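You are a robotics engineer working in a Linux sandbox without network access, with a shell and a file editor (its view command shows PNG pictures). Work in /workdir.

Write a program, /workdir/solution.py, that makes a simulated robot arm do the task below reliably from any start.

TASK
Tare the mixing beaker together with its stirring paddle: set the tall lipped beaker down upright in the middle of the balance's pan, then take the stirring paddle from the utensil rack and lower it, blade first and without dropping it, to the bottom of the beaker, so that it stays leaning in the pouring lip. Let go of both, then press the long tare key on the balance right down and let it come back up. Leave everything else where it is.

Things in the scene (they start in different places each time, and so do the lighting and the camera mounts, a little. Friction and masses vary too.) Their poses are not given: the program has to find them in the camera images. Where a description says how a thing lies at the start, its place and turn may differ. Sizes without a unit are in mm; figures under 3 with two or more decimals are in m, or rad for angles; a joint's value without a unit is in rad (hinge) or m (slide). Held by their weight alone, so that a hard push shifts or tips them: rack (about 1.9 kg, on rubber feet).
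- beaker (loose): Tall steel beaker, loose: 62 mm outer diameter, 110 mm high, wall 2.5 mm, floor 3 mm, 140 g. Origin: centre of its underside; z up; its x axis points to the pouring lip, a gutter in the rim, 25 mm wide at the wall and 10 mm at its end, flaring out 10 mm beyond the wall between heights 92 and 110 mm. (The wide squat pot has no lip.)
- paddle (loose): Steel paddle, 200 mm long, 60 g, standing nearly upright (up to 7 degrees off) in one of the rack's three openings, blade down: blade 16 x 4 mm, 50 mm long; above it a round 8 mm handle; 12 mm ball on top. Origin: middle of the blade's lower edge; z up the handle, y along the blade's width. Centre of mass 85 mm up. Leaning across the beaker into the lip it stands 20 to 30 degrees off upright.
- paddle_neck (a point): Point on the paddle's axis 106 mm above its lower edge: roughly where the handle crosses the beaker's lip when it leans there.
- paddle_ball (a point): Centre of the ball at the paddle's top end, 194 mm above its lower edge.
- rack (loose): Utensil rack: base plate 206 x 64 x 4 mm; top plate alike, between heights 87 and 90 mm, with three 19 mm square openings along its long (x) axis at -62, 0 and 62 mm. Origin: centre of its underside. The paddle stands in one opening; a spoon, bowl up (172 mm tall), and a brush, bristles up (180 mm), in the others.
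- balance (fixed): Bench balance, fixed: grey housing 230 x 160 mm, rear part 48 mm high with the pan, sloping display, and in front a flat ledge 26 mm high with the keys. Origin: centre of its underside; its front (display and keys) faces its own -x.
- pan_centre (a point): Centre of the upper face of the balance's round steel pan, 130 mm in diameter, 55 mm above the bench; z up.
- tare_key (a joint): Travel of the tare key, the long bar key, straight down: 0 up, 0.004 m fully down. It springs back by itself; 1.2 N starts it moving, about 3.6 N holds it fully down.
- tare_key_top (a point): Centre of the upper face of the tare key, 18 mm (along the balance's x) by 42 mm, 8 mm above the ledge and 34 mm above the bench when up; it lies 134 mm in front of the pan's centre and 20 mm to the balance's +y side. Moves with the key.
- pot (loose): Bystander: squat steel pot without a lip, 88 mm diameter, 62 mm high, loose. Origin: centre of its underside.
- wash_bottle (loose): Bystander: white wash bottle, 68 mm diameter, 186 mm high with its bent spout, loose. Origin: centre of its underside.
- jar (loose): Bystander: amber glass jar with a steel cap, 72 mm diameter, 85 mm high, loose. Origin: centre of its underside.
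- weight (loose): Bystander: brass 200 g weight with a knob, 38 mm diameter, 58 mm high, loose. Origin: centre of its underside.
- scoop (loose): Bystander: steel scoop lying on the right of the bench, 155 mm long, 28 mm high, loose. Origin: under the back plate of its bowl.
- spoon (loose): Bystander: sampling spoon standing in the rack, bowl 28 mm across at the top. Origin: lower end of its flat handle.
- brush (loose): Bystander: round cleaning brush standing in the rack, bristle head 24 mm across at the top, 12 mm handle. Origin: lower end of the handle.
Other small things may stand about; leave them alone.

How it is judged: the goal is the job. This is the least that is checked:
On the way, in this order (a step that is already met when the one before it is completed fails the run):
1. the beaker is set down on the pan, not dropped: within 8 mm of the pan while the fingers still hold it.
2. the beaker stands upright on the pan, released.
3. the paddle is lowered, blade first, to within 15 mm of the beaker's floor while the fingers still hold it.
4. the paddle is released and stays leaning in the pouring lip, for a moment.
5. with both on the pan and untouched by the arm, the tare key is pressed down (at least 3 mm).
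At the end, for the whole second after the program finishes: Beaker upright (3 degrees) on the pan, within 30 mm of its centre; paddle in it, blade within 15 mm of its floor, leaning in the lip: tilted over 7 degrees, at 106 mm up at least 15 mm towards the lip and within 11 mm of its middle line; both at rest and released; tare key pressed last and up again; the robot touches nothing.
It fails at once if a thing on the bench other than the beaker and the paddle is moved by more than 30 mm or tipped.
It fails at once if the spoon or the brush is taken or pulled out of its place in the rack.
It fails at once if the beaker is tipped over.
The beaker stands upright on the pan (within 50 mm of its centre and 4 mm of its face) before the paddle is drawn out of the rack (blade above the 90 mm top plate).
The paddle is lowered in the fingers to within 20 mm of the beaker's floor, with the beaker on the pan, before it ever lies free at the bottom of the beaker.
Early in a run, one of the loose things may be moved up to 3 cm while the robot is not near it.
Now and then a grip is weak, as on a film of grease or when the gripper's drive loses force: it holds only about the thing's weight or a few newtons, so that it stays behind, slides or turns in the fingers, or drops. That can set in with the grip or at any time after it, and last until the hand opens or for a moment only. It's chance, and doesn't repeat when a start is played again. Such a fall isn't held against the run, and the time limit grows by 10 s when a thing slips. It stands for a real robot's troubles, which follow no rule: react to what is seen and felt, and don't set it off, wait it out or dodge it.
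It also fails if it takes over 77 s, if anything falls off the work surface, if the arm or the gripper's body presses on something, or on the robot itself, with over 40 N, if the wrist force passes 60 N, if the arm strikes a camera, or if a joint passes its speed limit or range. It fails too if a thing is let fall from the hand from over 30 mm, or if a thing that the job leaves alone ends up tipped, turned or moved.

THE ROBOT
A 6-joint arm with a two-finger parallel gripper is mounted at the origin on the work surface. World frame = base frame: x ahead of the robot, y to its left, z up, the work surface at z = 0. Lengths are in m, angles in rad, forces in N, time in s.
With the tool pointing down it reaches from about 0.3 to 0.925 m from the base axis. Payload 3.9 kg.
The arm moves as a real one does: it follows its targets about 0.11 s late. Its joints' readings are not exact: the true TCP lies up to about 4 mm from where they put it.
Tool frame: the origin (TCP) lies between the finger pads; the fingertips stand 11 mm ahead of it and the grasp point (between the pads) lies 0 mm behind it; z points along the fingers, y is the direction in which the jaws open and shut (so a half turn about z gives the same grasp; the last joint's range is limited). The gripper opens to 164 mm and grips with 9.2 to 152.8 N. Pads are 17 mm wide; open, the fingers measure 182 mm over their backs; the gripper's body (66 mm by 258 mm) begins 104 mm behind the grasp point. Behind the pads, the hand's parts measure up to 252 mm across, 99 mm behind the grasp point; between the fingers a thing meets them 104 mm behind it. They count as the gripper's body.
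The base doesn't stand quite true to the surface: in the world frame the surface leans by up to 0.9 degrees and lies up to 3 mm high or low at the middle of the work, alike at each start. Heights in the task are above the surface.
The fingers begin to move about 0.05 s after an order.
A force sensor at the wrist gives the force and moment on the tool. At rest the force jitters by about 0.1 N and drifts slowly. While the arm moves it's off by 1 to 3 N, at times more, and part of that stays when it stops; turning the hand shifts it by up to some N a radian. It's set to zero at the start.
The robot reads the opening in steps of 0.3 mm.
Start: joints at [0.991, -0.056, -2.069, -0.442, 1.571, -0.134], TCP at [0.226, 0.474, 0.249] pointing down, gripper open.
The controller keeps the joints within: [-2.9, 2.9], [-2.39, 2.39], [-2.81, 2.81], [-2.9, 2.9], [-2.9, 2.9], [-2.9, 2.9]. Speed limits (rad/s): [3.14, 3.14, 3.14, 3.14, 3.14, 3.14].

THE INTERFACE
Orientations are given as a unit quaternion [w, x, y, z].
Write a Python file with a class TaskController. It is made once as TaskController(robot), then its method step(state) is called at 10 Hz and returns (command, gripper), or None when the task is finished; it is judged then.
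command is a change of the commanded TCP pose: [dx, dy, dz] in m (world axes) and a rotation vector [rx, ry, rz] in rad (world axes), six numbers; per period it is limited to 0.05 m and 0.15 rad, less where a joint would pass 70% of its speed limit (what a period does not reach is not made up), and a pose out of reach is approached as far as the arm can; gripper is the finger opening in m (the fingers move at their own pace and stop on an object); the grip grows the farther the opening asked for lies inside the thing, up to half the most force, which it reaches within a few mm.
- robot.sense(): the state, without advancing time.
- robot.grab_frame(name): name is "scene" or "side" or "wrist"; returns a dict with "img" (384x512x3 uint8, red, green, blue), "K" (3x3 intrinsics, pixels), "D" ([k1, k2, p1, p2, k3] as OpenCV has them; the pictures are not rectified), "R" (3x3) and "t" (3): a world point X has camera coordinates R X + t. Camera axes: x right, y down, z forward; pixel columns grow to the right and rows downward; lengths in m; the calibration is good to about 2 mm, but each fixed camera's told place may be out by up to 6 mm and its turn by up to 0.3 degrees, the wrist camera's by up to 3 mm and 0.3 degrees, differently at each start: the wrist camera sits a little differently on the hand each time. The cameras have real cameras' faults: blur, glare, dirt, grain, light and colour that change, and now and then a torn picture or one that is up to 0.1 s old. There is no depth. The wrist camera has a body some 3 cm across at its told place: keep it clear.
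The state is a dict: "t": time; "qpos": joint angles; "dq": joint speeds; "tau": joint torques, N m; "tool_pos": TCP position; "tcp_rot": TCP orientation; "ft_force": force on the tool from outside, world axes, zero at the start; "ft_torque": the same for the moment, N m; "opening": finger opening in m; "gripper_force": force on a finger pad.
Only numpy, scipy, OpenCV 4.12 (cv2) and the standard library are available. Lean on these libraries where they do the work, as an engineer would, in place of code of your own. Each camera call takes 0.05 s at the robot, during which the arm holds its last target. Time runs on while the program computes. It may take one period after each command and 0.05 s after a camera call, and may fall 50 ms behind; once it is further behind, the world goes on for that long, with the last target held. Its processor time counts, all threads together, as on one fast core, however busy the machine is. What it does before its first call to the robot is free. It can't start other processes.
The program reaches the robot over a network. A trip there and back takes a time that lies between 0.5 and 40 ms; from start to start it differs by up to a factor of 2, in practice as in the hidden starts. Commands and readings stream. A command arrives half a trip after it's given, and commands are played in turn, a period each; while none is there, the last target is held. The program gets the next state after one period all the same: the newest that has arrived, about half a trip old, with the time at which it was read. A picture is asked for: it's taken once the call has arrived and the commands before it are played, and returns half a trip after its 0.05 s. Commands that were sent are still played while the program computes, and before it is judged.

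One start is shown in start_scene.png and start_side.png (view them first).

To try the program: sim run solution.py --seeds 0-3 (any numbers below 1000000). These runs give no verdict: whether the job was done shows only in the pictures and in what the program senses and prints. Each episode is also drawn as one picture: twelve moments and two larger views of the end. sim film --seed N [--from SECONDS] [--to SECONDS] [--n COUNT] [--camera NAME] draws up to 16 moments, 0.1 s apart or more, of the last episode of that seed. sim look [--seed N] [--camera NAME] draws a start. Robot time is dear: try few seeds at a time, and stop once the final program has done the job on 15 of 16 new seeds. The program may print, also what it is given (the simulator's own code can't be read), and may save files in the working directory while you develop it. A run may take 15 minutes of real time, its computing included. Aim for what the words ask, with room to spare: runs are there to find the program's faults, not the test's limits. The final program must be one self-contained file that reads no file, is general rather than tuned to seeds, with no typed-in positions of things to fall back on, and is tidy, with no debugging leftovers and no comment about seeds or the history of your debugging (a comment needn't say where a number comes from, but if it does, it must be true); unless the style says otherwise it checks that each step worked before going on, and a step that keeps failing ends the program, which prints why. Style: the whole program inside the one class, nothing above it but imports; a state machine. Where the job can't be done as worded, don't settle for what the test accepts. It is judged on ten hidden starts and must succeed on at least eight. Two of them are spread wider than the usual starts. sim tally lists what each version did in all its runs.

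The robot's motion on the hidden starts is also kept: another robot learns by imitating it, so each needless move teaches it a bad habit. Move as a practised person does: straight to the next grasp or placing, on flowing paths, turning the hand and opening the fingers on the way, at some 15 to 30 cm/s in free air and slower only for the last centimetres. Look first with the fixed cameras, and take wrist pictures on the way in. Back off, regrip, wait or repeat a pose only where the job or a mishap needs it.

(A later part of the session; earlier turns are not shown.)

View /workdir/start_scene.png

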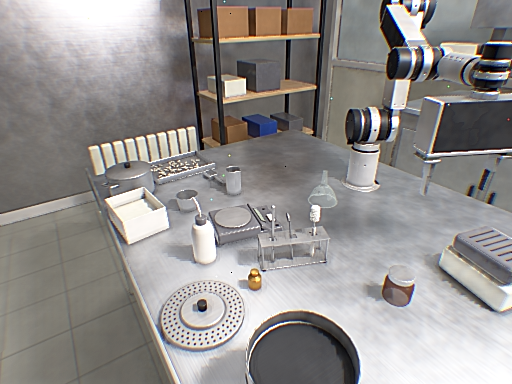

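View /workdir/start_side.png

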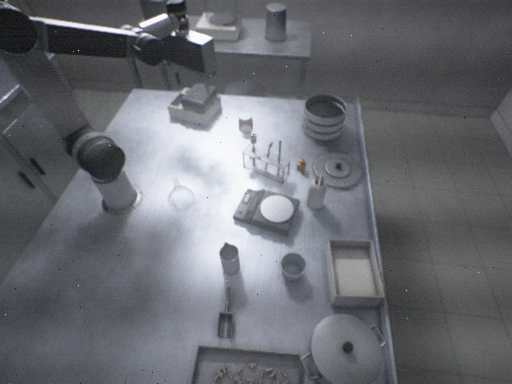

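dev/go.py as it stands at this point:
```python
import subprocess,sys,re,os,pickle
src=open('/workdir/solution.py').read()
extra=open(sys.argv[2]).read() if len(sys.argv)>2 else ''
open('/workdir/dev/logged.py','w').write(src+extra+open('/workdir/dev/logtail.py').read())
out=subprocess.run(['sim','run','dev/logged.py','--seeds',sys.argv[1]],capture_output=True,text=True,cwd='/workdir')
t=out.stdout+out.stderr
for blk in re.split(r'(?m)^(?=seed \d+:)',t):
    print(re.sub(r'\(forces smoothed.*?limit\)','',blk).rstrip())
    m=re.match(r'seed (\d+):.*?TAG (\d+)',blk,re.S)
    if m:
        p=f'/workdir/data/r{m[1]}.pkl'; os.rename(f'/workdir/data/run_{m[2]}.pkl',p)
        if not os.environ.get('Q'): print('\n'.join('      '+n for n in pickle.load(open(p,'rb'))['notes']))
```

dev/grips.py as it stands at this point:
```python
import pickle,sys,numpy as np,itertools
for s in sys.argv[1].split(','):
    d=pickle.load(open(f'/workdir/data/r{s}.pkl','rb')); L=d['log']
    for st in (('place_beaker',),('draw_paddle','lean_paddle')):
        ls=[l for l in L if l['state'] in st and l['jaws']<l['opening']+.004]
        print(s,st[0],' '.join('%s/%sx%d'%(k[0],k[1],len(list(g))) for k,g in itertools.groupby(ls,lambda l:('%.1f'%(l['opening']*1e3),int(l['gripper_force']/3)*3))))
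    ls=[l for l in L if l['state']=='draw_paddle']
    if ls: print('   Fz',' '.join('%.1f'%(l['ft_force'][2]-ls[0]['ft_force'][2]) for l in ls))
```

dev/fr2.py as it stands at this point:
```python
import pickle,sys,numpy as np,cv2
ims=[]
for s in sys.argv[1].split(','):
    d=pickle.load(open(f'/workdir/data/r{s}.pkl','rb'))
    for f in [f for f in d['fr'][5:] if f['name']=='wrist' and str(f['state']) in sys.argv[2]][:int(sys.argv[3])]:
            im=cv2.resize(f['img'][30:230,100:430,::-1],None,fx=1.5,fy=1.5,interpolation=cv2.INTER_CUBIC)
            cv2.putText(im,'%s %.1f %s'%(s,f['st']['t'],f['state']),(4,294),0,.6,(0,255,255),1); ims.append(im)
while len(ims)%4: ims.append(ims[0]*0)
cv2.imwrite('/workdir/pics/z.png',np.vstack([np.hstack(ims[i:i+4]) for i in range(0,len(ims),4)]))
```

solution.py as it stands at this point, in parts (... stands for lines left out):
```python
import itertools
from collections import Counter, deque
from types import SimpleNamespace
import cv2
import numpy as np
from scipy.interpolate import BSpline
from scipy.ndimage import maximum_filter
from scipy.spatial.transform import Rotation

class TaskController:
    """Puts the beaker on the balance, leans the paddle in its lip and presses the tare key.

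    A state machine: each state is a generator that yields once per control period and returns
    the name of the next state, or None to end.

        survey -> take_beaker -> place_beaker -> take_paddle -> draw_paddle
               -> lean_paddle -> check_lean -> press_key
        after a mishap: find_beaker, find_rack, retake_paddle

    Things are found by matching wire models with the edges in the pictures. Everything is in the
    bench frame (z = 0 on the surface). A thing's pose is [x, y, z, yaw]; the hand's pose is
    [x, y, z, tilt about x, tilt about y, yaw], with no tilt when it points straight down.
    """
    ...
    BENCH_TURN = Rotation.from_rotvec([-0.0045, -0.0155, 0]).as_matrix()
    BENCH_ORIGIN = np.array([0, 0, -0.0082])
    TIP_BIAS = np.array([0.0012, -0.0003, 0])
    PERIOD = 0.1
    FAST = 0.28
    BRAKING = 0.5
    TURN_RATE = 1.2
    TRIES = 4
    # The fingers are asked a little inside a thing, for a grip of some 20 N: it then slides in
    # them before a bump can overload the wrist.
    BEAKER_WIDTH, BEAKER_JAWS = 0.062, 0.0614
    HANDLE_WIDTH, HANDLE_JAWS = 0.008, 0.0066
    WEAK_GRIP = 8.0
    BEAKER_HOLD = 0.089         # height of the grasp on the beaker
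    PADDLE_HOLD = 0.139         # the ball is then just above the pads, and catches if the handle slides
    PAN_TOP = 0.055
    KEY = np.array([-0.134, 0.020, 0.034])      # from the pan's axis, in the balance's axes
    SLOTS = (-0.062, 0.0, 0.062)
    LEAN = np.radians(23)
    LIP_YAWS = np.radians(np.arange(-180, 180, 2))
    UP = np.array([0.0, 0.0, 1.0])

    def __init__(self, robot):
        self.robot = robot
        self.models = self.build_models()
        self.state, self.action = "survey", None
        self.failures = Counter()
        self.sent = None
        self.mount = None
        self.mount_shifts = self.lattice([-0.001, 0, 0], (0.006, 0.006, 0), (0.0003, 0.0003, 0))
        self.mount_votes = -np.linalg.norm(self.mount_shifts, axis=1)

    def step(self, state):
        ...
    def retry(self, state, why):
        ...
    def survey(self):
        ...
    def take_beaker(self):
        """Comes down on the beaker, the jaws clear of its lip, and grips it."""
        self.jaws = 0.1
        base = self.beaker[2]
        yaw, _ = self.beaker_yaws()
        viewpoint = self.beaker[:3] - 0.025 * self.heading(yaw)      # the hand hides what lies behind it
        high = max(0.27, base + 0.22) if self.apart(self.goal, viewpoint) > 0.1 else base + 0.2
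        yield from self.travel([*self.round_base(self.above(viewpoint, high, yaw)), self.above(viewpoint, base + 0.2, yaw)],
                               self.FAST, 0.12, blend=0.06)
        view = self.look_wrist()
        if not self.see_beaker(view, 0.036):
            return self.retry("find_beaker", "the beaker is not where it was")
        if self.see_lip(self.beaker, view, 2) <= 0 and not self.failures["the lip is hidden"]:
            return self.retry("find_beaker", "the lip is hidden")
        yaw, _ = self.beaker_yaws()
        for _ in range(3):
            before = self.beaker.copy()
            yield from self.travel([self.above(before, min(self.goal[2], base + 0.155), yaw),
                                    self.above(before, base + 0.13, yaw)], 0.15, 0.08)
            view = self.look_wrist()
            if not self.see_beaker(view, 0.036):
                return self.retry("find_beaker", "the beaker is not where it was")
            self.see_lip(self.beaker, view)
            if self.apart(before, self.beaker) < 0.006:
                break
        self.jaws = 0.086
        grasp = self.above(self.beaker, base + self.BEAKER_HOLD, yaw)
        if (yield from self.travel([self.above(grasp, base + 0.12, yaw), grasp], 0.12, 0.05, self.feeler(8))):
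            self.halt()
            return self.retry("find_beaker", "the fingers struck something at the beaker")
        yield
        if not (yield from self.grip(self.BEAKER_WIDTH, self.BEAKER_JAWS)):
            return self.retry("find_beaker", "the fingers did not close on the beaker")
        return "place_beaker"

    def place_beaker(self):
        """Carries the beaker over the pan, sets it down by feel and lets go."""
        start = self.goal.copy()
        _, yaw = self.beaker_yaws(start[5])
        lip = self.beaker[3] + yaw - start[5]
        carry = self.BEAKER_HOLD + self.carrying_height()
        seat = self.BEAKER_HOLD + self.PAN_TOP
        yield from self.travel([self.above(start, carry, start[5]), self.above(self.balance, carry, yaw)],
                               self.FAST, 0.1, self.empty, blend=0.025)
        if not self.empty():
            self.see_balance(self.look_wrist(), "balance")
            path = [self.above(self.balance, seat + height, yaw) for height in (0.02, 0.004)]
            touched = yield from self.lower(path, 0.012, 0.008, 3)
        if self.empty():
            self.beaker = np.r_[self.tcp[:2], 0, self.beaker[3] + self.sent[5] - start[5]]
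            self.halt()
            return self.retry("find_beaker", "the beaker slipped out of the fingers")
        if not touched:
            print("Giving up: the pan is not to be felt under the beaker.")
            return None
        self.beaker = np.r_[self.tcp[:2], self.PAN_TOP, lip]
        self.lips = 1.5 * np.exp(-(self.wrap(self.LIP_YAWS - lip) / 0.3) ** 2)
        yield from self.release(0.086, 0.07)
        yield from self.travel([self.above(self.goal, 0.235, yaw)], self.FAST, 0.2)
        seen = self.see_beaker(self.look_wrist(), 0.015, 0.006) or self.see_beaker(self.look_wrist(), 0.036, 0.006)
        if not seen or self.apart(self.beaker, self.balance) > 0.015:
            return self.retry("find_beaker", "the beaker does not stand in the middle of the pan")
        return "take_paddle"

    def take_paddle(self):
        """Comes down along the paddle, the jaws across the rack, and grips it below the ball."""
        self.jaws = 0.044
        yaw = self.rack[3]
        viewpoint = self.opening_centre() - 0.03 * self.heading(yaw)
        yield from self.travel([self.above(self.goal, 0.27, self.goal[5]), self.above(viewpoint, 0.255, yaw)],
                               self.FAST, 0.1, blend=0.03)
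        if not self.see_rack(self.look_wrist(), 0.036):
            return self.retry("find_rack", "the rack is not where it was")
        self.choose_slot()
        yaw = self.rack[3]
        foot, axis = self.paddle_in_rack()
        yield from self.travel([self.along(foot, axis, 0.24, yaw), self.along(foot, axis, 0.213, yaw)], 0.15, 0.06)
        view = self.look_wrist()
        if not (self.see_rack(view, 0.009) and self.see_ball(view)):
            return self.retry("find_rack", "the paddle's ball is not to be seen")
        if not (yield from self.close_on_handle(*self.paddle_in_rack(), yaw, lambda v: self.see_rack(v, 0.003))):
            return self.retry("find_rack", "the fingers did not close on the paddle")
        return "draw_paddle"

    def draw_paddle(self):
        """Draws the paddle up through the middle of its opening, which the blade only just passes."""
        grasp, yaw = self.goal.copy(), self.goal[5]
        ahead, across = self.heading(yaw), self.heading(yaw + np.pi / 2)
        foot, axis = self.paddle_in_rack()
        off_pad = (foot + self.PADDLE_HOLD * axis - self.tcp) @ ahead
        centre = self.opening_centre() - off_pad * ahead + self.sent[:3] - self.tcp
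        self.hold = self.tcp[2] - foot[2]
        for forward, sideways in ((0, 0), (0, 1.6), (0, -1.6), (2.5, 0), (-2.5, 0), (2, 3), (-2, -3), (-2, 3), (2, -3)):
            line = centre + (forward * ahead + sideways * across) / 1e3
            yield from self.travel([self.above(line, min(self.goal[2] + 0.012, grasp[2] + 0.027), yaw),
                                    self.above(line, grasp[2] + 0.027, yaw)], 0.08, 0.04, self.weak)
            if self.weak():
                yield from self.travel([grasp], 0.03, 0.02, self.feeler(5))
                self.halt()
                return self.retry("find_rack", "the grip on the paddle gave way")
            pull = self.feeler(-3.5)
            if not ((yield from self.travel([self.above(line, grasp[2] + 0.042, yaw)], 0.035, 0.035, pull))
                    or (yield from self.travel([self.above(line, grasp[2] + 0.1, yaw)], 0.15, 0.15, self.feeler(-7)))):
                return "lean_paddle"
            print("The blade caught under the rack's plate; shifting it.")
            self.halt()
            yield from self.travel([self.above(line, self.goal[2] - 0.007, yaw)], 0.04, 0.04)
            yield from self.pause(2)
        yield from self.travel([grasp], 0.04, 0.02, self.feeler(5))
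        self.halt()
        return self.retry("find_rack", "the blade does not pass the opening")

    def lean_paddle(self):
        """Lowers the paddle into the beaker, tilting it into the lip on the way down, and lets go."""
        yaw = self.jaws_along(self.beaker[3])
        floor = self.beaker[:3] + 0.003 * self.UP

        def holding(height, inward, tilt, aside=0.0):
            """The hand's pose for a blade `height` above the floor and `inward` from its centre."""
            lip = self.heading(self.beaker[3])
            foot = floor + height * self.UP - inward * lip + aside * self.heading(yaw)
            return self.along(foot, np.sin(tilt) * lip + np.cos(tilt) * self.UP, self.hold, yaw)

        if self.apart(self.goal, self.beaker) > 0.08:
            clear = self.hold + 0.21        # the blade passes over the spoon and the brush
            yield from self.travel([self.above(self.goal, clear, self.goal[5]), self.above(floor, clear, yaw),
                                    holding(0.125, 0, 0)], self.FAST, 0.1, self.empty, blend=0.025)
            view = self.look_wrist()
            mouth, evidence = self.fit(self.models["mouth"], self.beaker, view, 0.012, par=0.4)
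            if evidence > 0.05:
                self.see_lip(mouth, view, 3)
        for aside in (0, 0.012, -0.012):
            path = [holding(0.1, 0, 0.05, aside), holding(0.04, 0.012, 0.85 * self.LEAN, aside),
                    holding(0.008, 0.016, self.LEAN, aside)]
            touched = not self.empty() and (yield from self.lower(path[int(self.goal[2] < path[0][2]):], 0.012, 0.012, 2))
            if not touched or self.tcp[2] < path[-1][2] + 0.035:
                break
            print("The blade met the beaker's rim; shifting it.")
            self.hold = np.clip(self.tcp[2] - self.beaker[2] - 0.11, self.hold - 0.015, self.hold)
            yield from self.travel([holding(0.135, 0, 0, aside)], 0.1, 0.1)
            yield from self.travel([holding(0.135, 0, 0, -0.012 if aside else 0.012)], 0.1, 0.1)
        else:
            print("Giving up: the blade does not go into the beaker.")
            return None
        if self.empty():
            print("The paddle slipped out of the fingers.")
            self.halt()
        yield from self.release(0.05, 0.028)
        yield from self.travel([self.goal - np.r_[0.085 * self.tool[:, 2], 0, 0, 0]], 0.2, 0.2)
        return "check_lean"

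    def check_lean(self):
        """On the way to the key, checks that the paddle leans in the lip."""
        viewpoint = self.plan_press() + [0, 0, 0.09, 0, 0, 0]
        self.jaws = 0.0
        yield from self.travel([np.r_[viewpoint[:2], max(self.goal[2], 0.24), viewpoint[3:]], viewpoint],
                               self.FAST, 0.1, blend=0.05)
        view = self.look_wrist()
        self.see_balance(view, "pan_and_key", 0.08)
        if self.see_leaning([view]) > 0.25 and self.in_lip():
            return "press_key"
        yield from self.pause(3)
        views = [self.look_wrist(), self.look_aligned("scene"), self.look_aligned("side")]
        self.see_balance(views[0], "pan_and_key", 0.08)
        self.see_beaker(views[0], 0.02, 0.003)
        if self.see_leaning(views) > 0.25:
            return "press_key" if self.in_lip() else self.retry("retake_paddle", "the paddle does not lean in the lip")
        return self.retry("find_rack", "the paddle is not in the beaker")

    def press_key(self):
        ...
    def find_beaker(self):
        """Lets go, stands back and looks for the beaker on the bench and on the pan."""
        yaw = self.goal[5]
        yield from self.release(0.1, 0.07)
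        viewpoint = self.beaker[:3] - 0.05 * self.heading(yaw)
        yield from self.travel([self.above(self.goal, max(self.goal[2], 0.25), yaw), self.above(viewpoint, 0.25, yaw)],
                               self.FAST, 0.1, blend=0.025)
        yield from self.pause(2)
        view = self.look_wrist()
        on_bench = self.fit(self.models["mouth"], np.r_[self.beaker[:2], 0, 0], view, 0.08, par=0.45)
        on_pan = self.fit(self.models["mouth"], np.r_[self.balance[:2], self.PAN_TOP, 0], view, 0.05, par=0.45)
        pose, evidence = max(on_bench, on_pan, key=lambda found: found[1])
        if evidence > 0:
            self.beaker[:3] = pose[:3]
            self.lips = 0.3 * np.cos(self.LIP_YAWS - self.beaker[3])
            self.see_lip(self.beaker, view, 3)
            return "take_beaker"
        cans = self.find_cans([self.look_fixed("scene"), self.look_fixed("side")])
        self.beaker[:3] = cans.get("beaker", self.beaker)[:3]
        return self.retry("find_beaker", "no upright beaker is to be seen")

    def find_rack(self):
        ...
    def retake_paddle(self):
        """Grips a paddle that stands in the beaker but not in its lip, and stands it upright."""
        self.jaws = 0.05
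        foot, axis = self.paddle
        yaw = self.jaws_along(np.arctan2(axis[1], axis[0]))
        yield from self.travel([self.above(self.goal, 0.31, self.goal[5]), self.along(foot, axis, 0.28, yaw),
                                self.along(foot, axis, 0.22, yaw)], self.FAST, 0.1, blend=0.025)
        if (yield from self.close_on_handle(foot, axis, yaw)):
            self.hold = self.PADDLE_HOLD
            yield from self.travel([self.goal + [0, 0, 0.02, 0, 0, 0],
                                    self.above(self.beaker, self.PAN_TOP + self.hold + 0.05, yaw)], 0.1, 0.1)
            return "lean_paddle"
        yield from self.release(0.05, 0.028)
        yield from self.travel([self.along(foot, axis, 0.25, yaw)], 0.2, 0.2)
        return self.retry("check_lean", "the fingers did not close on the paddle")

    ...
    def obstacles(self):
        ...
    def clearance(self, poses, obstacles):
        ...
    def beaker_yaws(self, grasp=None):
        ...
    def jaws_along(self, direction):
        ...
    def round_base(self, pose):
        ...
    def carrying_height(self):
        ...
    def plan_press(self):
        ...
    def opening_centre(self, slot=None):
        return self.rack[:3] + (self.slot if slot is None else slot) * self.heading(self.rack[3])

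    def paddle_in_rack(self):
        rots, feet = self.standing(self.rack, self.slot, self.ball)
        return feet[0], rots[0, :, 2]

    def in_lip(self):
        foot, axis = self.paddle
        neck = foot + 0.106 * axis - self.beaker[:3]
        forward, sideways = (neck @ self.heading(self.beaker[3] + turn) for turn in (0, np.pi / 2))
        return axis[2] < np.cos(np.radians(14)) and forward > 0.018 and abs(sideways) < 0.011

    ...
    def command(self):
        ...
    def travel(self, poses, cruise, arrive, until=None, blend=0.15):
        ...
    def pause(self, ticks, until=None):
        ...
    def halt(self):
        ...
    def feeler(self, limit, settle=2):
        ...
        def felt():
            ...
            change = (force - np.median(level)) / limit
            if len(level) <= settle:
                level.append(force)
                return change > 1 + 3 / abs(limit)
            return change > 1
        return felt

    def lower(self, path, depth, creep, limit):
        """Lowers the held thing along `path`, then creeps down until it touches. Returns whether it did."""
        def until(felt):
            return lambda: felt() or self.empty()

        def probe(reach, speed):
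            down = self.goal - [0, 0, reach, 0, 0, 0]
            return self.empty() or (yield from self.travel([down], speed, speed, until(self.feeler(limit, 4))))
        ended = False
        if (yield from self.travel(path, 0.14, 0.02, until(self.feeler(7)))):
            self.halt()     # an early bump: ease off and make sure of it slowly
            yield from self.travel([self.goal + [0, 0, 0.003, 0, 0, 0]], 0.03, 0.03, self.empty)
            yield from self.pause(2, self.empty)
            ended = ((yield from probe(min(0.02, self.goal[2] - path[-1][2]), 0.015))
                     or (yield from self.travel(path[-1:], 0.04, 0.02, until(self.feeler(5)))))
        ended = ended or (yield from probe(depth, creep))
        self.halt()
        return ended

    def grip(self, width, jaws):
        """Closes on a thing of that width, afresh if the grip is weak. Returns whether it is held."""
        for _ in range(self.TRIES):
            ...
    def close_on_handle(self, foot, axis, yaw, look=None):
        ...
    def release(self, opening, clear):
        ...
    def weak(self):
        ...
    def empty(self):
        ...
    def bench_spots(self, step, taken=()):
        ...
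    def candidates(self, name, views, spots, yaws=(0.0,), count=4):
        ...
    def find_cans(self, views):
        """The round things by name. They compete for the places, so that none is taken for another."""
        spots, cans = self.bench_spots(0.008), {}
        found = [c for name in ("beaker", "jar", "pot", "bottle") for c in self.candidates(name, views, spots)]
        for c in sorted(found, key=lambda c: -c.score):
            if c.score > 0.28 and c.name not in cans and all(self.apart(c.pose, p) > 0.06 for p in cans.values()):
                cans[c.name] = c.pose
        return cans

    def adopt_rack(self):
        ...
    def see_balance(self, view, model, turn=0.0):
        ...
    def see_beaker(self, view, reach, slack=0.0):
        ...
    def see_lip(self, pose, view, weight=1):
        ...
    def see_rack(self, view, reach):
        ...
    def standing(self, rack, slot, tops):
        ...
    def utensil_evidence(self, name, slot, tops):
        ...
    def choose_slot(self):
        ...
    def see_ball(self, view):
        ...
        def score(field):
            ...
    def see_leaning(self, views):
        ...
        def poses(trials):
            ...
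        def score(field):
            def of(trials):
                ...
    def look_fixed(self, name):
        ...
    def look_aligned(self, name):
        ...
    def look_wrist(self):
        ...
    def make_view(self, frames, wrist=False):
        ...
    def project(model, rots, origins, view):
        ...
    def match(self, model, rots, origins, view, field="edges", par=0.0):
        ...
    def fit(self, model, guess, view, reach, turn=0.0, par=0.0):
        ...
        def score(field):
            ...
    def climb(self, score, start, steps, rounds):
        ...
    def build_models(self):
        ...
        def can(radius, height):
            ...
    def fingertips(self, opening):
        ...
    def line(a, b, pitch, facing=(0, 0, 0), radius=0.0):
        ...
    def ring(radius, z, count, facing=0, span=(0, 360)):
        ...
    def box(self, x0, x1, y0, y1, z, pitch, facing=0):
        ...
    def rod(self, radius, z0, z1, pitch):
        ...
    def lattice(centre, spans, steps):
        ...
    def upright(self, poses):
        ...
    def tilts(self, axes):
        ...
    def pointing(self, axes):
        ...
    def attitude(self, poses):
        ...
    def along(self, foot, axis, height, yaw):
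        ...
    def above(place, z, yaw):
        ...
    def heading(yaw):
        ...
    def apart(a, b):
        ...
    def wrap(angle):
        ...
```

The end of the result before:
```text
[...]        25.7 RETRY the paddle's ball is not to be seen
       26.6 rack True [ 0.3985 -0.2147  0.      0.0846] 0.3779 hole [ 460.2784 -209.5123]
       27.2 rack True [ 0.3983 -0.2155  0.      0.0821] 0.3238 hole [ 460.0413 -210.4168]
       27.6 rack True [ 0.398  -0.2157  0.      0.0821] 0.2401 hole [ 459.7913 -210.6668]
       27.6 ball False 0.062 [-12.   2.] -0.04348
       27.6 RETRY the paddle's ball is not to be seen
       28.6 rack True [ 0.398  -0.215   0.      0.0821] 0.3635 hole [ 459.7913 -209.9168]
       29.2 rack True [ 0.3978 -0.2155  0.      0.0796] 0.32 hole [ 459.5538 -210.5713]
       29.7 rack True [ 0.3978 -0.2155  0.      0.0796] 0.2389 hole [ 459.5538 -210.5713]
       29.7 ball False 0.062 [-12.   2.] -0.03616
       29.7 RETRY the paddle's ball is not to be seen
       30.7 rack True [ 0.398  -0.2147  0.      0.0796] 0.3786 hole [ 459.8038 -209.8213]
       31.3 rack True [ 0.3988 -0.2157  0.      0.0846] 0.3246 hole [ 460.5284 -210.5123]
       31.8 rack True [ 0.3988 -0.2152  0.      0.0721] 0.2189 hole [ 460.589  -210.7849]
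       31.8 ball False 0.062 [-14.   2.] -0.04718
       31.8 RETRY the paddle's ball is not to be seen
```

```bash
cd /workdir; python3 - <<'E'
s=open('solution.py').read()
def rep(a,b):
    global s
    assert s.count(a)==1,a
    s=s.replace(a,b)
a=s.index('    def lower('); b=s.index('    def grip(')
s=s[:a]+'''    def lower(self, path, depth, creep, limit):
        """Lowers the held thing along `path`, then creeps down by up to `depth` until it touches.
        Returns whether a touch, or the loss of the thing, ended that."""
        def until(felt):
            return lambda: felt() or self.empty()
        if (yield from self.travel(path, 0.14, 0.02, until(self.feeler(7)))):
            self.halt()
            if self.empty() or self.goal[2] > path[-1][2] + self.EARLY:
                return True
            yield from self.travel([self.goal + [0, 0, 0.003, 0, 0, 0]], 0.03, 0.03)    # ease off and make sure
            yield from self.pause(2)
        bottom = path[-1] - [0, 0, depth, 0, 0, 0]
        ended = yield from self.travel([bottom], creep, creep, until(self.feeler(limit, 4)))
        self.halt()
        return ended

'''+s[b:]
rep("self.tcp[2] < path[-1][2] + 0.035:","self.tcp[2] < path[-1][2] + self.EARLY or self.empty():")
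rep("    PAN_TOP = 0.055\n","    EARLY = 0.035               # a touch higher than this over the aim is not a slipped thing landing\n    PAN_TOP = 0.055\n")
open('solution.py','w').write(s)
E
F='press \[|mount|TAG|drawn|slot| lip |=='; python3 dev/go.py 105 dev/x_inj2.py | grep -v -E "$F"
cat > dev/sum.py <<'E'
import pickle,sys,numpy as np,cv2,itertools
a,b=map(int,sys.argv[1].split('-')); ims=[]
for s in range(a,b+1):
    d=pickle.load(open(f'/workdir/data/r{s}.pkl','rb')); N=[n.split(None,1)[1] for n in d['notes']]
    g=lambda k:[n for n in N if n.startswith(k)]
    last=lambda n:float(n.split()[-1])
    weak=[(l['state'][:5],round(l['t'],1),round(l['gripper_force'],1)) for l in d['log'] if l['state'] in('place_beaker','draw_paddle','lean_paddle') and l['jaws']<l['opening']+.0002 and l['jaws'] in(.0614,.0066) and l['gripper_force']<15]
    print(s,'bk',[round(last(n),2) for n in g('beaker')],'lip',[(n.split()[1],round(last(n),2)) for n in g('lip')[2:]],'bal',[round(last(n),2) for n in g('balance')],'rk',[round(float(n.split(']')[1].split()[0]),2) for n in g('rack')],g('ball'))
    print('    ',g('slot'),g('leaning'),weak[:1],len(weak))
    f=d['fr'][-1]; im=f['img'][0:220,90:440,::-1].astype(float); im=np.clip(im*130/im.mean(),0,255).astype(np.uint8)
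    im=cv2.resize(im,None,fx=1.4,fy=1.4,interpolation=cv2.INTER_CUBIC); cv2.putText(im,str(s),(4,294),0,.7,(0,0,255),2); ims.append(im)
while len(ims)%4: ims.append(ims[0]*0)
cv2.imwrite('/workdir/pics/z.png',np.vstack([np.hstack(ims[i:i+4]) for i in range(0,len(ims),4)]))
E
Q=1 python3 dev/go.py 200-211 | grep -v -E 'TAG|drawn|printed'; python3 dev/sum.py 200-211
```

View /workdir/pics/z.png

```text

seed 105: ran (30.63 s, 0.42 s of it while the program computed)
  peaks : {'wrist_N': 18.26, 'joint_speed': 0.39}
  printed:
    The blade met the beaker's rim; shifting it.
    The paddle is not in the beaker; going on with find_rack.
    The paddle's ball is not to be seen; going on with find_rack.
    The paddle's ball is not to be seen; going on with find_rack.
    The paddle's ball is not to be seen; going on with find_rack.
    Giving up after 4 tries: the paddle's ball is not to be seen.
1 run
        0.0 survey [0.598 0.106 0.    0.   ] [ 0.506   0.278   0.     -2.8972] [ 0.393  -0.228   0.      0.1571] 0.062
        2.1 beaker True [ 0.5233  0.3088  0.     -2.8972] 0.4689
        2.9 beaker True [ 0.5223  0.308   0.     -2.9671] 0.393
        5.5 balance [0.6027 0.115  0.     0.    ] 0.2033
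        6.7 halt [603.2433 115.3553 144.8785] 6.584
        7.3 beaker True [ 0.6032  0.1154  0.055  -4.4417] 0.2424
        8.9 rack True [ 0.399  -0.218   0.      0.1171] 0.1715 hole [ 460.5755 -210.7576]
        9.5 rack True [ 0.3985 -0.2165  0.      0.0921] 0.1096 hole [ 460.2373 -210.7991]
        9.5 ball True 0.062 [-2.    1.25] 0.5371
       10.5 rack True [ 0.3978 -0.2147  0.      0.0696] 0.1307 hole [ 459.6    -210.4395]
       14.6 halt [631.8157 131.0073 303.4117] 15.71
       17.3 halt [631.8532 163.0908 184.3224] -1.563
       19.2 balance [0.604  0.1158 0.     0.02  ] 0.5148
       19.2 leaning 1 0.08199 foot [20.0411 19.8647  4.    ] neck [ 18.0142  17.5027 109.9543] tilt 1.683
       19.5 balance [0.604 0.116 0.    0.02 ] 0.5255
       19.5 beaker False [ 0.6032  0.1154  0.055  -4.4417] -0.1355
       19.5 leaning 3 -0.189 foot [-4.9845 23.1766  4.    ] neck [  5.7506  23.2865 109.4549] tilt 5.813
       19.5 RETRY the paddle is not in the beaker
       22.2 rack True [ 0.398  -0.2147  0.      0.0746] 0.4045 hole [ 459.8277 -210.1303]
       22.7 rack True [ 0.3983 -0.2152  0.      0.0821] 0.3196 hole [ 460.0413 -210.1668]
       23.2 rack True [ 0.3983 -0.2157  0.      0.0846] 0.2405 hole [ 460.0284 -210.5123]
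       23.2 ball False 0.062 [-12.   2.] -0.04814
       23.2 RETRY the paddle's ball is not to be seen
       24.2 rack True [ 0.3985 -0.2145  0.      0.0821] 0.3648 hole [ 460.2913 -209.4168]
       24.7 rack True [ 0.3985 -0.2157  0.      0.0871] 0.325 hole [ 460.2651 -210.3579]
       25.2 rack True [ 0.3983 -0.2162  0.      0.0871] 0.241 hole [ 460.0151 -210.8579]
       25.2 ball False 0.062 [-12.   2.] -0.04843
       25.2 RETRY the paddle's ball is not to be seen
       26.1 rack True [ 0.3985 -0.2147  0.      0.0771] 0.376 hole [ 460.3159 -209.9758]
       26.7 rack True [ 0.398  -0.2157  0.      0.0821] 0.3242 hole [ 459.7913 -210.6668]
       27.2 rack True [ 0.398  -0.2157  0.      0.0796] 0.2369 hole [ 459.8038 -210.8213]
       27.2 ball False 0.062 [-12.   0.] -0.04585
       27.2 RETRY the paddle's ball is not to be seen
       28.1 rack True [ 0.3983 -0.215   0.      0.0796] 0.3755 hole [ 460.0538 -210.0713]
       28.7 rack True [ 0.398  -0.2155  0.      0.0796] 0.323 hole [ 459.8038 -210.5713]
       29.1 rack True [ 0.399  -0.2157  0.      0.0846] 0.2202 hole [ 460.7784 -210.5123]
       29.1 ball False 0.062 [-10.   0.] -0.09692
       29.1 RETRY the paddle's ball is not to be seen

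seed 200: ran (23.73 s, 0.24 s of it while the program computed)
  peaks : {'wrist_N': 19.08, 'joint_speed': 0.4}
    Done: beaker and paddle are on the pan and the tare key has been pressed.
seed 201: ran (22.98 s, 0.22 s of it while the program computed)
  peaks : {'wrist_N': 19.54, 'joint_speed': 0.37}
    Done: beaker and paddle are on the pan and the tare key has been pressed.
seed 202: ran (21.45 s, 0.43 s of it while the program computed)
  peaks : {'wrist_N': 19.78, 'joint_speed': 0.48}
    Done: beaker and paddle are on the pan and the tare key has been pressed.
seed 203: ran (24.46 s, 0.29 s of it while the program computed)
  peaks : {'wrist_N': 17.68, 'joint_speed': 0.49}
    Done: beaker and paddle are on the pan and the tare key has been pressed.
seed 204: ran (23.08 s, 0.27 s of it while the program computed)
  peaks : {'wrist_N': 20.74, 'joint_speed': 0.5}
    Done: beaker and paddle are on the pan and the tare key has been pressed.
seed 205: ran (27.17 s, 0.44 s of it while the program computed)
  peaks : {'wrist_N': 18.1, 'joint_speed': 0.42}
    The grip on the paddle gave way; going on with find_rack.
    Done: beaker and paddle are on the pan and the tare key has been pressed.
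seed 206: ran (22.28 s, 0.38 s of it while the program computed)
  peaks : {'wrist_N': 20.31, 'joint_speed': 0.38}
    Done: beaker and paddle are on the pan and the tare key has been pressed.
seed 207: ran (21.86 s, 0.72 s of it while the program computed)
  peaks : {'wrist_N': 19.49, 'joint_speed': 0.41}
    Done: beaker and paddle are on the pan and the tare key has been pressed.
seed 208: ran (24.06 s, 0.7 s of it while the program computed)
  peaks : {'wrist_N': 16.66, 'joint_speed': 0.39}
    Done: beaker and paddle are on the pan and the tare key has been pressed.
seed 209: ran (21.75 s, 0.33 s of it while the program computed)
  peaks : {'wrist_N': 18.44, 'joint_speed': 0.26}
    Done: beaker and paddle are on the pan and the tare key has been pressed.
seed 210: ran (21.78 s, 0.49 s of it while the program computed)
  peaks : {'wrist_N': 16.2, 'joint_speed': 0.32}
    Done: beaker and paddle are on the pan and the tare key has been pressed.
seed 211: ran (23.4 s, 0.49 s of it while the program computed)
  peaks : {'wrist_N': 18.69, 'joint_speed': 0.45}
    Done: beaker and paddle are on the pan and the tare key has been pressed.
12 run
200 bk [0.41, 0.3, 0.26] lip [('-102', 0.5), ('-102', -0.0), ('-110', 0.72)] bal [0.15, 0.34] rk [0.04, 0.13, 0.22] ['ball True 0 [-0.25  0.5 ] 0.5671']
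     ['slot 0 [-4.  4.] [-0.35 -0.   -0.36] [-0.55 -0.47  0.39]'] ['leaning 1 0.6686 foot [-22.3419   1.4458   4.    ] neck [24.2689  4.6154 99.1493] tilt 26.15'] [] 0
201 bk [0.45, 0.25, 0.2, 0.28] lip [('-70', 0.74), ('-70', -0.0), ('-70', -0.0), ('-106', 0.74)] bal [0.27, 0.41] rk [0.31, 0.33, 0.32] ['ball True -0.062 [-0.25  0.75] 0.6606']
     ['slot -0.062 [0. 2.] [ 0.55 -0.05 -0.55] [-0.24  0.58 -0.4 ]'] ['leaning 1 0.6626 foot [-19.8437  -5.1699   4.    ] neck [29.3477  0.3143 97.7343] tilt 27.84'] [] 0
202 bk [0.44, 0.23, 0.23] lip [('0', 0.29), ('0', 0.21), ('-78', 0.01)] bal [0.15, 0.38] rk [0.2, 0.23, 0.16] ['ball True 0.062 [-2.25  0.25] 0.5327']
     ['slot 0.062 [0. 0.] [-0.09  0.09  0.27] [-0.3   0.59 -0.33]'] ['leaning 1 0.6744 foot [-11.5606   0.9238   4.    ] neck [ 30.8791   2.0318 101.127 ] tilt 23.61'] [] 0
203 bk [0.42, 0.4, 0.24, 0.15] lip [('-170', 0.81), ('-170', -0.0), ('94', 0.51)] bal [0.19, 0.4, 0.35] rk [0.1, 0.15, 0.08] ['ball True 0.062 [0.25 0.75] 0.6219']
     ['slot 0.062 [-2.  2.] [-0.34 -0.19  0.47] [-0.48  0.23 -0.36]'] ['leaning 1 0.2092 foot [-10.1849  -2.2951   4.    ] neck [ 30.5905  -0.1771 101.8206] tilt 22.66', 'leaning 3 0.4325 foot [-14.1054  -1.0185   4.    ] neck [ 29.3206  -0.0576 100.6916] tilt 24.19'] [] 0
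204 bk [0.42, 0.29, 0.2] lip [('90', 0.48), ('90', 0.28), ('62', 0.6)] bal [0.2, 0.4] rk [0.31, 0.32, 0.27] ['ball True 0 [-1.   -0.25] 0.5328']
     ['slot 0 [0. 2.] [-0.    0.51 -0.31] [ 0.51 -0.35 -0.6 ]'] ['leaning 1 0.6274 foot [-14.9434  -1.7164   4.    ] neck [30.8417 -1.3376 99.6012] tilt 25.59'] [] 0
205 bk [0.44, 0.27, 0.15] lip [('60', 0.32), ('60', 0.21), ('60', 0.54)] bal [0.27, 0.37] rk [0.32, 0.35, 0.38, 0.41, 0.33, 0.34, 0.35] ['ball True -0.062 [-0.75  0.25] 0.4913', 'ball True -0.062 [-1.25  1.  ] 0.5263']
     ['slot -0.062 [0. 2.] [ 0.12 -0.22 -0.55] [-0.27  0.78 -0.51]', 'slot -0.062 [0. 2.] [ 0.47 -0.12  0.12] [ 0.19  1.74 -0.48]', 'slot -0.062 [0. 2.] [ 0.71 -0.04  0.21] [ 0.25  2.28 -0.45]'] ['leaning 1 0.6598 foot [-16.9724  -4.6029   4.    ] neck [31.2048 -4.4472 98.4189] tilt 27.03'] [('draw_', 11.8, 1.7)] 5
206 bk [0.38, 0.25, 0.18] lip [('166', 0.37), ('166', 0.29), ('70', 0.53)] bal [0.15, 0.36] rk [0.21, 0.34, 0.32] ['ball True -0.062 [ 1.  -0.5] 0.7336']
     ['slot -0.062 [2. 0.] [ 0.35 -0.81 -0.86] [-0.51 -0.21 -0.75]'] ['leaning 1 0.4716 foot [-25.8035   6.5709   4.    ] neck [28.4497  0.2084 94.8411] tilt 31.02'] [] 0
207 bk [0.44, 0.27, 0.18, 0.2] lip [('64', 0.36), ('64', 0.24), ('64', 0.22), ('72', 0.61)] bal [0.16, 0.36] rk [0.13, 0.29, 0.19] ['ball True -0.062 [-1.5  -1.25] 0.5332']
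     ['slot -0.062 [0. 0.] [-0.04 -0.57 -0.51] [-0.53 -0.7   0.16]'] ['leaning 1 0.5111 foot [-20.5182   4.8993   4.    ] neck [28.4571 -0.1449 97.8721] tilt 27.68'] [] 0
208 bk [0.41, 0.16, 0.14, 0.24] lip [('-34', 0.73), ('-34', -0.0), ('-34', -0.0), ('-104', 0.57)] bal [0.06, 0.32] rk [0.16, 0.16, 0.25] ['ball True 0 [0.   0.25] 0.413']
     ['slot 0 [0. 0.] [ 0.12 -0.27 -0.95] [ 0.31 -0.68 -0.94]'] ['leaning 1 0.6021 foot [-22.0723  -2.4114   4.    ] neck [28.6809  2.6077 96.9243] tilt 28.76'] [] 0
209 bk [0.4, 0.3, 0.22] lip [('-60', 0.82), ('-60', -0.0), ('-122', 0.05)] bal [0.24, 0.38] rk [0.05, 0.12, 0.09] ['ball True 0.062 [-1.75  1.25] 0.4684']
     ['slot 0.062 [0. 0.] [-0.64 -0.18  0.16] [-0.41  0.08 -0.49]'] ['leaning 1 0.6116 foot [-24.8575  -5.5097   4.    ] neck [27.2193  2.4172 95.9846] tilt 29.8'] [] 0
210 bk [0.41, 0.36, 0.23] lip [('-58', 0.76), ('-58', -0.0), ('-100', 0.45)] bal [0.16, 0.4] rk [0.13, 0.17, 0.16] ['ball True 0.062 [-1.   0.5] 0.3989']
     ['slot 0.062 [0. 0.] [-0.07 -0.01  0.42] [ 0.3  -0.19 -0.17]'] ['leaning 1 0.3362 foot [-22.4769  -4.9787   4.    ] neck [27.3239 -0.5885 97.4698] tilt 28.14'] [] 0
211 bk [0.36, 0.33, 0.25] lip [('-164', 0.79), ('-164', -0.0), ('112', 0.42)] bal [0.18, 0.4] rk [0.04, 0.1, 0.18] ['ball True 0 [-1.    0.25] 0.4262']
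     ['slot 0 [-4.  0.] [-0.39  0.25 -0.32] [-0.43 -0.42  0.59]'] ['leaning 1 0.4225 foot [-28.9393   8.4566   4.    ] neck [25.6262  0.9115 94.5631] tilt 31.31'] [] 0
```

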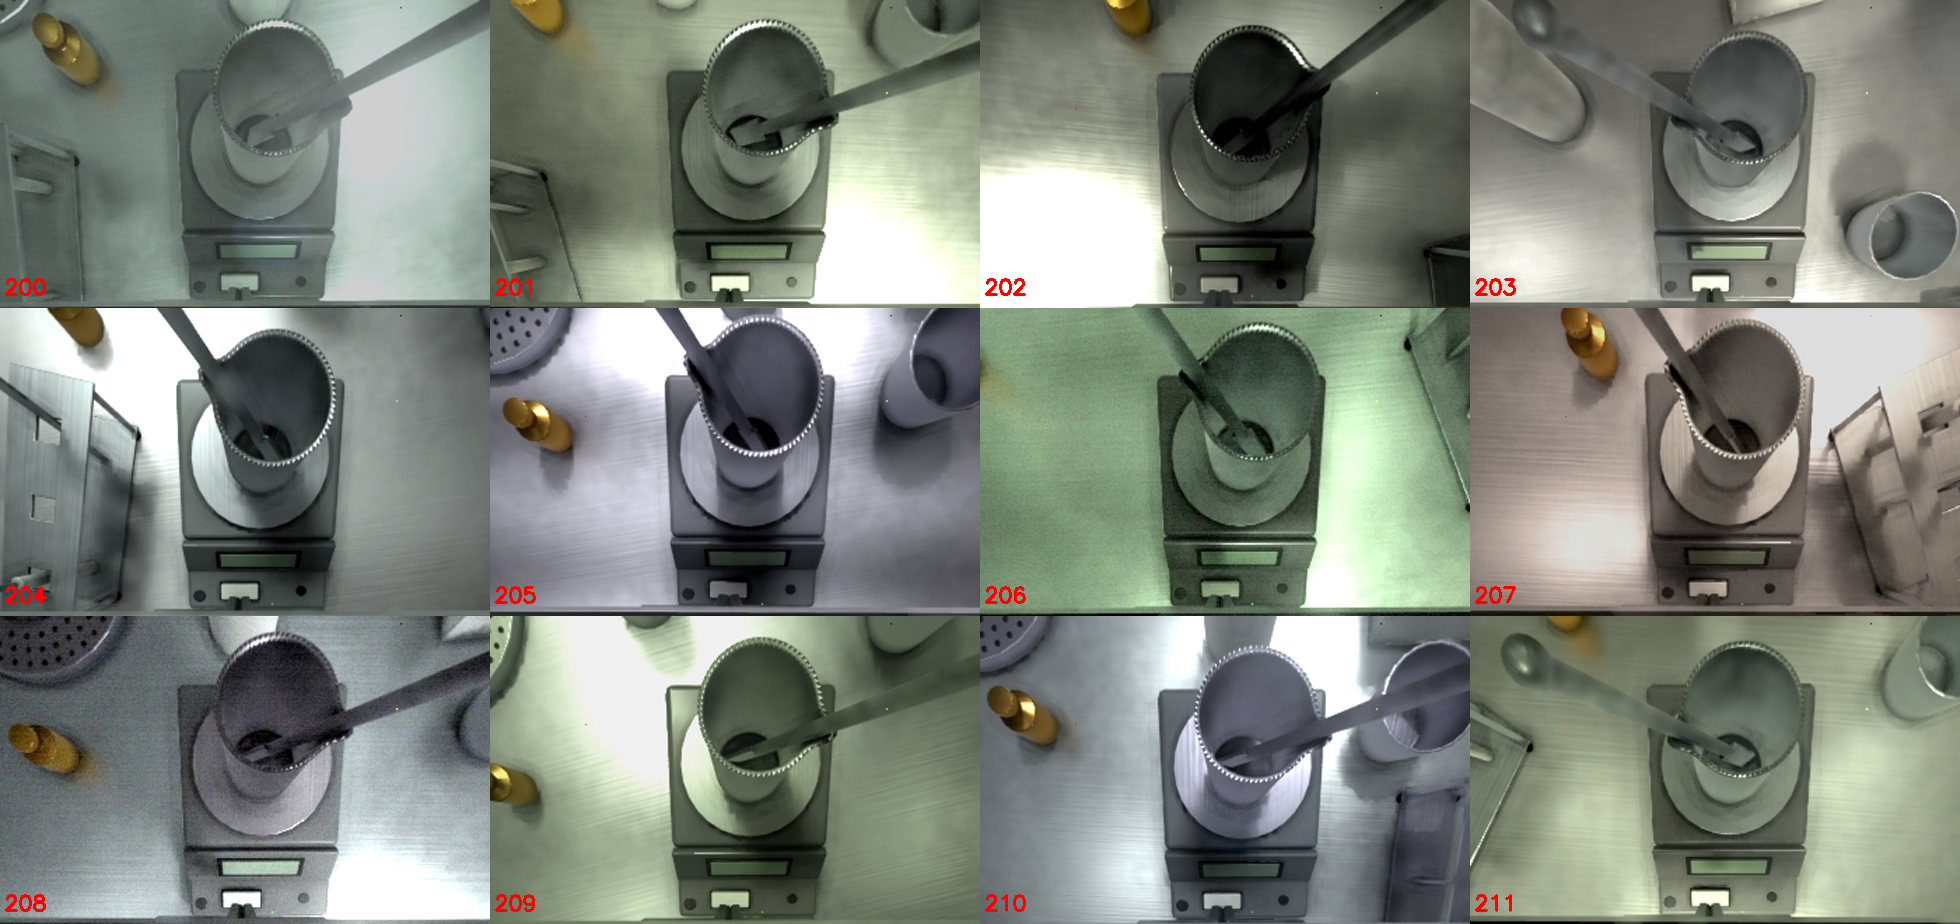

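```bash
cd /workdir; python3 - <<'E'
s=open('solution.py').read()
def rep(a,b):
    global s
    assert s.count(a)==1,a
    s=s.replace(a,b)
a=s.index('    def lean_paddle'); b=s.index('    def check_lean')
s=s[:a]+'''    def lean_paddle(self):
        """Lowers the paddle into the beaker, tilting it into the lip on the way down, and lets go."""
        yaw = self.jaws_along(self.beaker[3])
        if self.apart(self.goal, self.beaker) > 0.08:
            clear = self.hold + 0.21        # the blade passes over the spoon and the brush
            path = [self.above(self.goal, clear, self.goal[5]), self.above(self.beaker, clear, yaw),
                    self.holding(0.125, 0, 0, yaw)]
            if (yield from self.travel(path, self.FAST, 0.1, self.empty, blend=0.025)):
                return self.retry("find_rack", "the paddle slipped out of the fingers")
            view = self.look_wrist()
            mouth, evidence = self.fit(self.models["mouth"], self.beaker, view, 0.012, par=0.4)
            if evidence > 0.05:
                self.see_lip(mouth, view, 3)
        path = [self.holding(0.1, 0, 0.05, yaw), self.holding(0.04, 0.012, 0.85 * self.LEAN, yaw),
                self.holding(0.008, 0.016, self.LEAN, yaw)]
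        before = self.now
        yield from self.lower([pose for pose in path if pose[2] < self.goal[2]], 0.012, 0.012, 2)
        self.lowered = not self.empty()
        if self.lowered and self.tcp[2] > path[-1][2] + self.EARLY:
            # The paddle has turned in the fingers; the moment of the bump tells which way.
            force, moment = (self.now[key] - before[key] for key in ("ft_force", "ft_torque"))
            moment = moment + np.cross((self.SENSOR + self.hold) * self.UP, force)
            self.turned -= 0.17 * np.sign(moment @ self.heading(yaw + np.pi / 2))
            yield from self.travel([self.goal + [0, 0, 0.03, 0, 0, 0], self.holding(0.135, 0, 0, yaw)], 0.1, 0.1, blend=0.005)
            return self.retry("lean_paddle", "the blade met the beaker's rim")
        yield from self.release(0.05, 0.028)
        yield from self.travel([self.goal - np.r_[0.085 * self.tool[:, 2], 0, 0, 0]], 0.2, 0.2)
        return "check_lean"

'''+s[b:]
rep('''    def in_lip(self):''','''    def holding(self, height, inward, tilt, yaw):
        """The hand's pose for a paddle tilted to the lip, its blade `height` above the beaker's floor
        and `inward` from its centre, away from the lip."""
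        lip = self.heading(self.beaker[3])
        foot = self.beaker[:3] + (0.003 + height) * self.UP - inward * lip
        pose = self.along(foot, np.sin(tilt) * lip + np.cos(tilt) * self.UP, self.hold, yaw)
        pose[3:5] += self.turned * self.heading(yaw + np.pi / 2)[:2]
        return pose

    def in_lip(self):''')
rep("        self.hold = self.tcp[2] - foot[2]\n","        self.hold, self.turned = self.tcp[2] - foot[2], 0.0\n")
rep("            self.hold = self.PADDLE_HOLD\n","            self.hold, self.turned = self.PADDLE_HOLD, 0.0\n")
rep("    PAN_TOP = 0.055\n","    SENSOR = 0.25               # from the TCP up to the force sensor\n    PAN_TOP = 0.055\n")
rep("> 0.25 and self.in_lip():","> 0.18 and self.in_lip() and self.lowered:")
rep('''        if self.see_leaning(views) > 0.25:
            return "press_key" if self.in_lip() else self.retry("retake_paddle", "the paddle does not lean in the lip")
        return self.retry("find_rack", "the paddle is not in the beaker")
''','''        if self.see_leaning(views) < 0.25:
            return self.retry("find_rack", "the paddle is not in the beaker")
        if not self.lowered:
            return self.retry("retake_paddle", "the paddle fell into the beaker")
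        return "press_key" if self.in_lip() else self.retry("retake_paddle", "the paddle does not lean in the lip")
''')
rep("touched = yield from self.lower(path, 0.012, 0.008, 3)","yield from self.lower(path, 0.012, 0.008, 3)")
rep('''        if not touched:
            print("Giving up: the pan is not to be felt under the beaker.")
            return None
''','')
rep('''until it touches.
        Returns whether a touch, or the loss of the thing, ended that."""''','''until it touches.
        A bump more than EARLY above the path's end, or the loss of the thing, stops it at once."""''')
rep("+ self.EARLY:\n                return True","+ self.EARLY:\n                return")
rep('''        ended = yield from self.travel([bottom], creep, creep, until(self.feeler(limit, 4)))
        self.halt()
        return ended
''','''        yield from self.travel([bottom], creep, creep, until(self.feeler(limit, 4)))
        self.halt()
''')
rep('''        cans = self.find_cans([''','''        self.empty_spots.append((self.beaker.copy(), 0.04))
        cans = self.find_cans([''')
rep("spots, cans = self.bench_spots(0.008), {}","spots, cans = self.bench_spots(0.008, self.empty_spots), {}")
rep("        self.sent = None\n","        self.empty_spots = []\n        self.sent = None\n")
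open('solution.py','w').write(s)
E
cat > dev/x_inj2.py <<'E'

_B0=TaskController
class TaskController(_B0):
    # paddle turned in the fingers, so that the blade meets the rim
    def draw_paddle(self):
        r=yield from super().draw_paddle(); self.turned=.21*(1 if self.rack[1]>0 else -1); return r
    def retry(self,a,b):
        print('turned',getattr(self,'turned',None)); return super().retry(a,b)
E
F='press \[|mount|TAG|drawn|slot| lip |==|rack|balance'; python3 dev/go.py 104-105 dev/x_inj2.py | grep -v -E "$F"
python3 - <<'E'
import pickle,numpy as np,cv2
im=np.full((900,1600,3),255,np.uint8)
for k,s in enumerate((200,206)):
    L=pickle.load(open(f'/workdir/data/r{s}.pkl','rb'))['log']; P=np.array([l['tool_pos'] for l in L]); t=np.array([l['t'] for l in L])
    v=np.linalg.norm(np.diff(P,axis=0),axis=1)/np.diff(t); y0=420+k*450
    pl=lambda x,y,c:cv2.polylines(im,[np.c_[x,y].astype(np.int32)],False,c,1,cv2.LINE_AA)
    pl(t[1:]*40+10,y0-v*1000,(0,0,255)); pl(t*40+10,y0-P[:,2]*1000,(255,0,0)); pl(t*40+10,y0-200-np.array([l['sent'][5] for l in L])*60,(0,150,0)); pl(np.array([0,980]),np.array([y0,y0]),(0,0,0))
    pl(1280-P[:,1]*600,y0-P[:,2]*1000,(0,0,0))
cv2.imwrite('/workdir/pics/z.png',im)
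E
```

View /workdir/pics/z.png

```text

seed 104: ran (26.97 s, 0.67 s of it while the program computed)
  peaks : {'wrist_N': 22.58, 'joint_speed': 0.36}
  printed:
    turned 0.03999999999999998
    The blade met the beaker's rim; going on with lean_paddle.
    Done: beaker and paddle are on the pan and the tare key has been pressed.
        0.0 survey [ 0.706   0.046   0.     -0.2094] [ 0.42   -0.27    0.      1.6406] [ 0.549  0.429  0.    -0.035] 0
        4.0 beaker True [ 0.4038 -0.2838  0.      1.6406] 0.4995
        4.5 beaker True [ 0.404  -0.283   0.      1.6406] 0.3508
        8.8 halt [714.8092  51.8159 144.6833] 2.058
        9.4 beaker True [0.7148 0.0518 0.055  1.5852] 0.2623
       11.8 ball True 0 [-1.5   0.75] 0.6321
       17.5 halt [715.5337  82.3275 239.5428] 27.44
       18.5 RETRY the blade met the beaker's rim
       20.7 halt [714.2538  90.6346 186.3859] 6.244
       22.5 leaning 1 0.4716 foot [-4.648  10.1684  4.    ] neck [ 26.7736  -4.1184 104.2226] tilt 19
       24.8 halt [587.7677  96.1471  41.2404] 10.05
seed 105: ran (24.46 s, 0.45 s of it while the program computed)
  peaks : {'wrist_N': 31.2, 'joint_speed': 0.41}
  printed:
    turned -0.03999999999999998
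    The blade met the beaker's rim; going on with lean_paddle.
    Done: beaker and paddle are on the pan and the tare key has been pressed.
2 run
        0.0 survey [0.598 0.106 0.    0.   ] [ 0.506   0.278   0.     -2.8972] [ 0.393  -0.228   0.      0.1571] 0.062
        2.2 beaker True [ 0.5233  0.3088  0.     -2.8972] 0.4726
        3.0 beaker True [ 0.5223  0.308   0.     -2.9671] 0.3924
        6.8 halt [603.2436 115.358  144.8777] 6.653
        7.4 beaker True [ 0.6032  0.1154  0.055  -4.4417] 0.2308
        9.6 ball True 0.062 [-1.5   1.25] 0.5773
       15.1 halt [599.0794 148.8915 230.5899] 34.35
       16.2 RETRY the blade met the beaker's rim
       18.2 halt [593.4631 152.7698 188.6815] 5.306
       20.0 leaning 1 0.3055 foot [-19.1117 -19.487    4.    ] neck [ 19.6638  -8.1707 102.0021] tilt 22.4
       22.3 halt [470.467  134.2338  41.2616] 14.58
```

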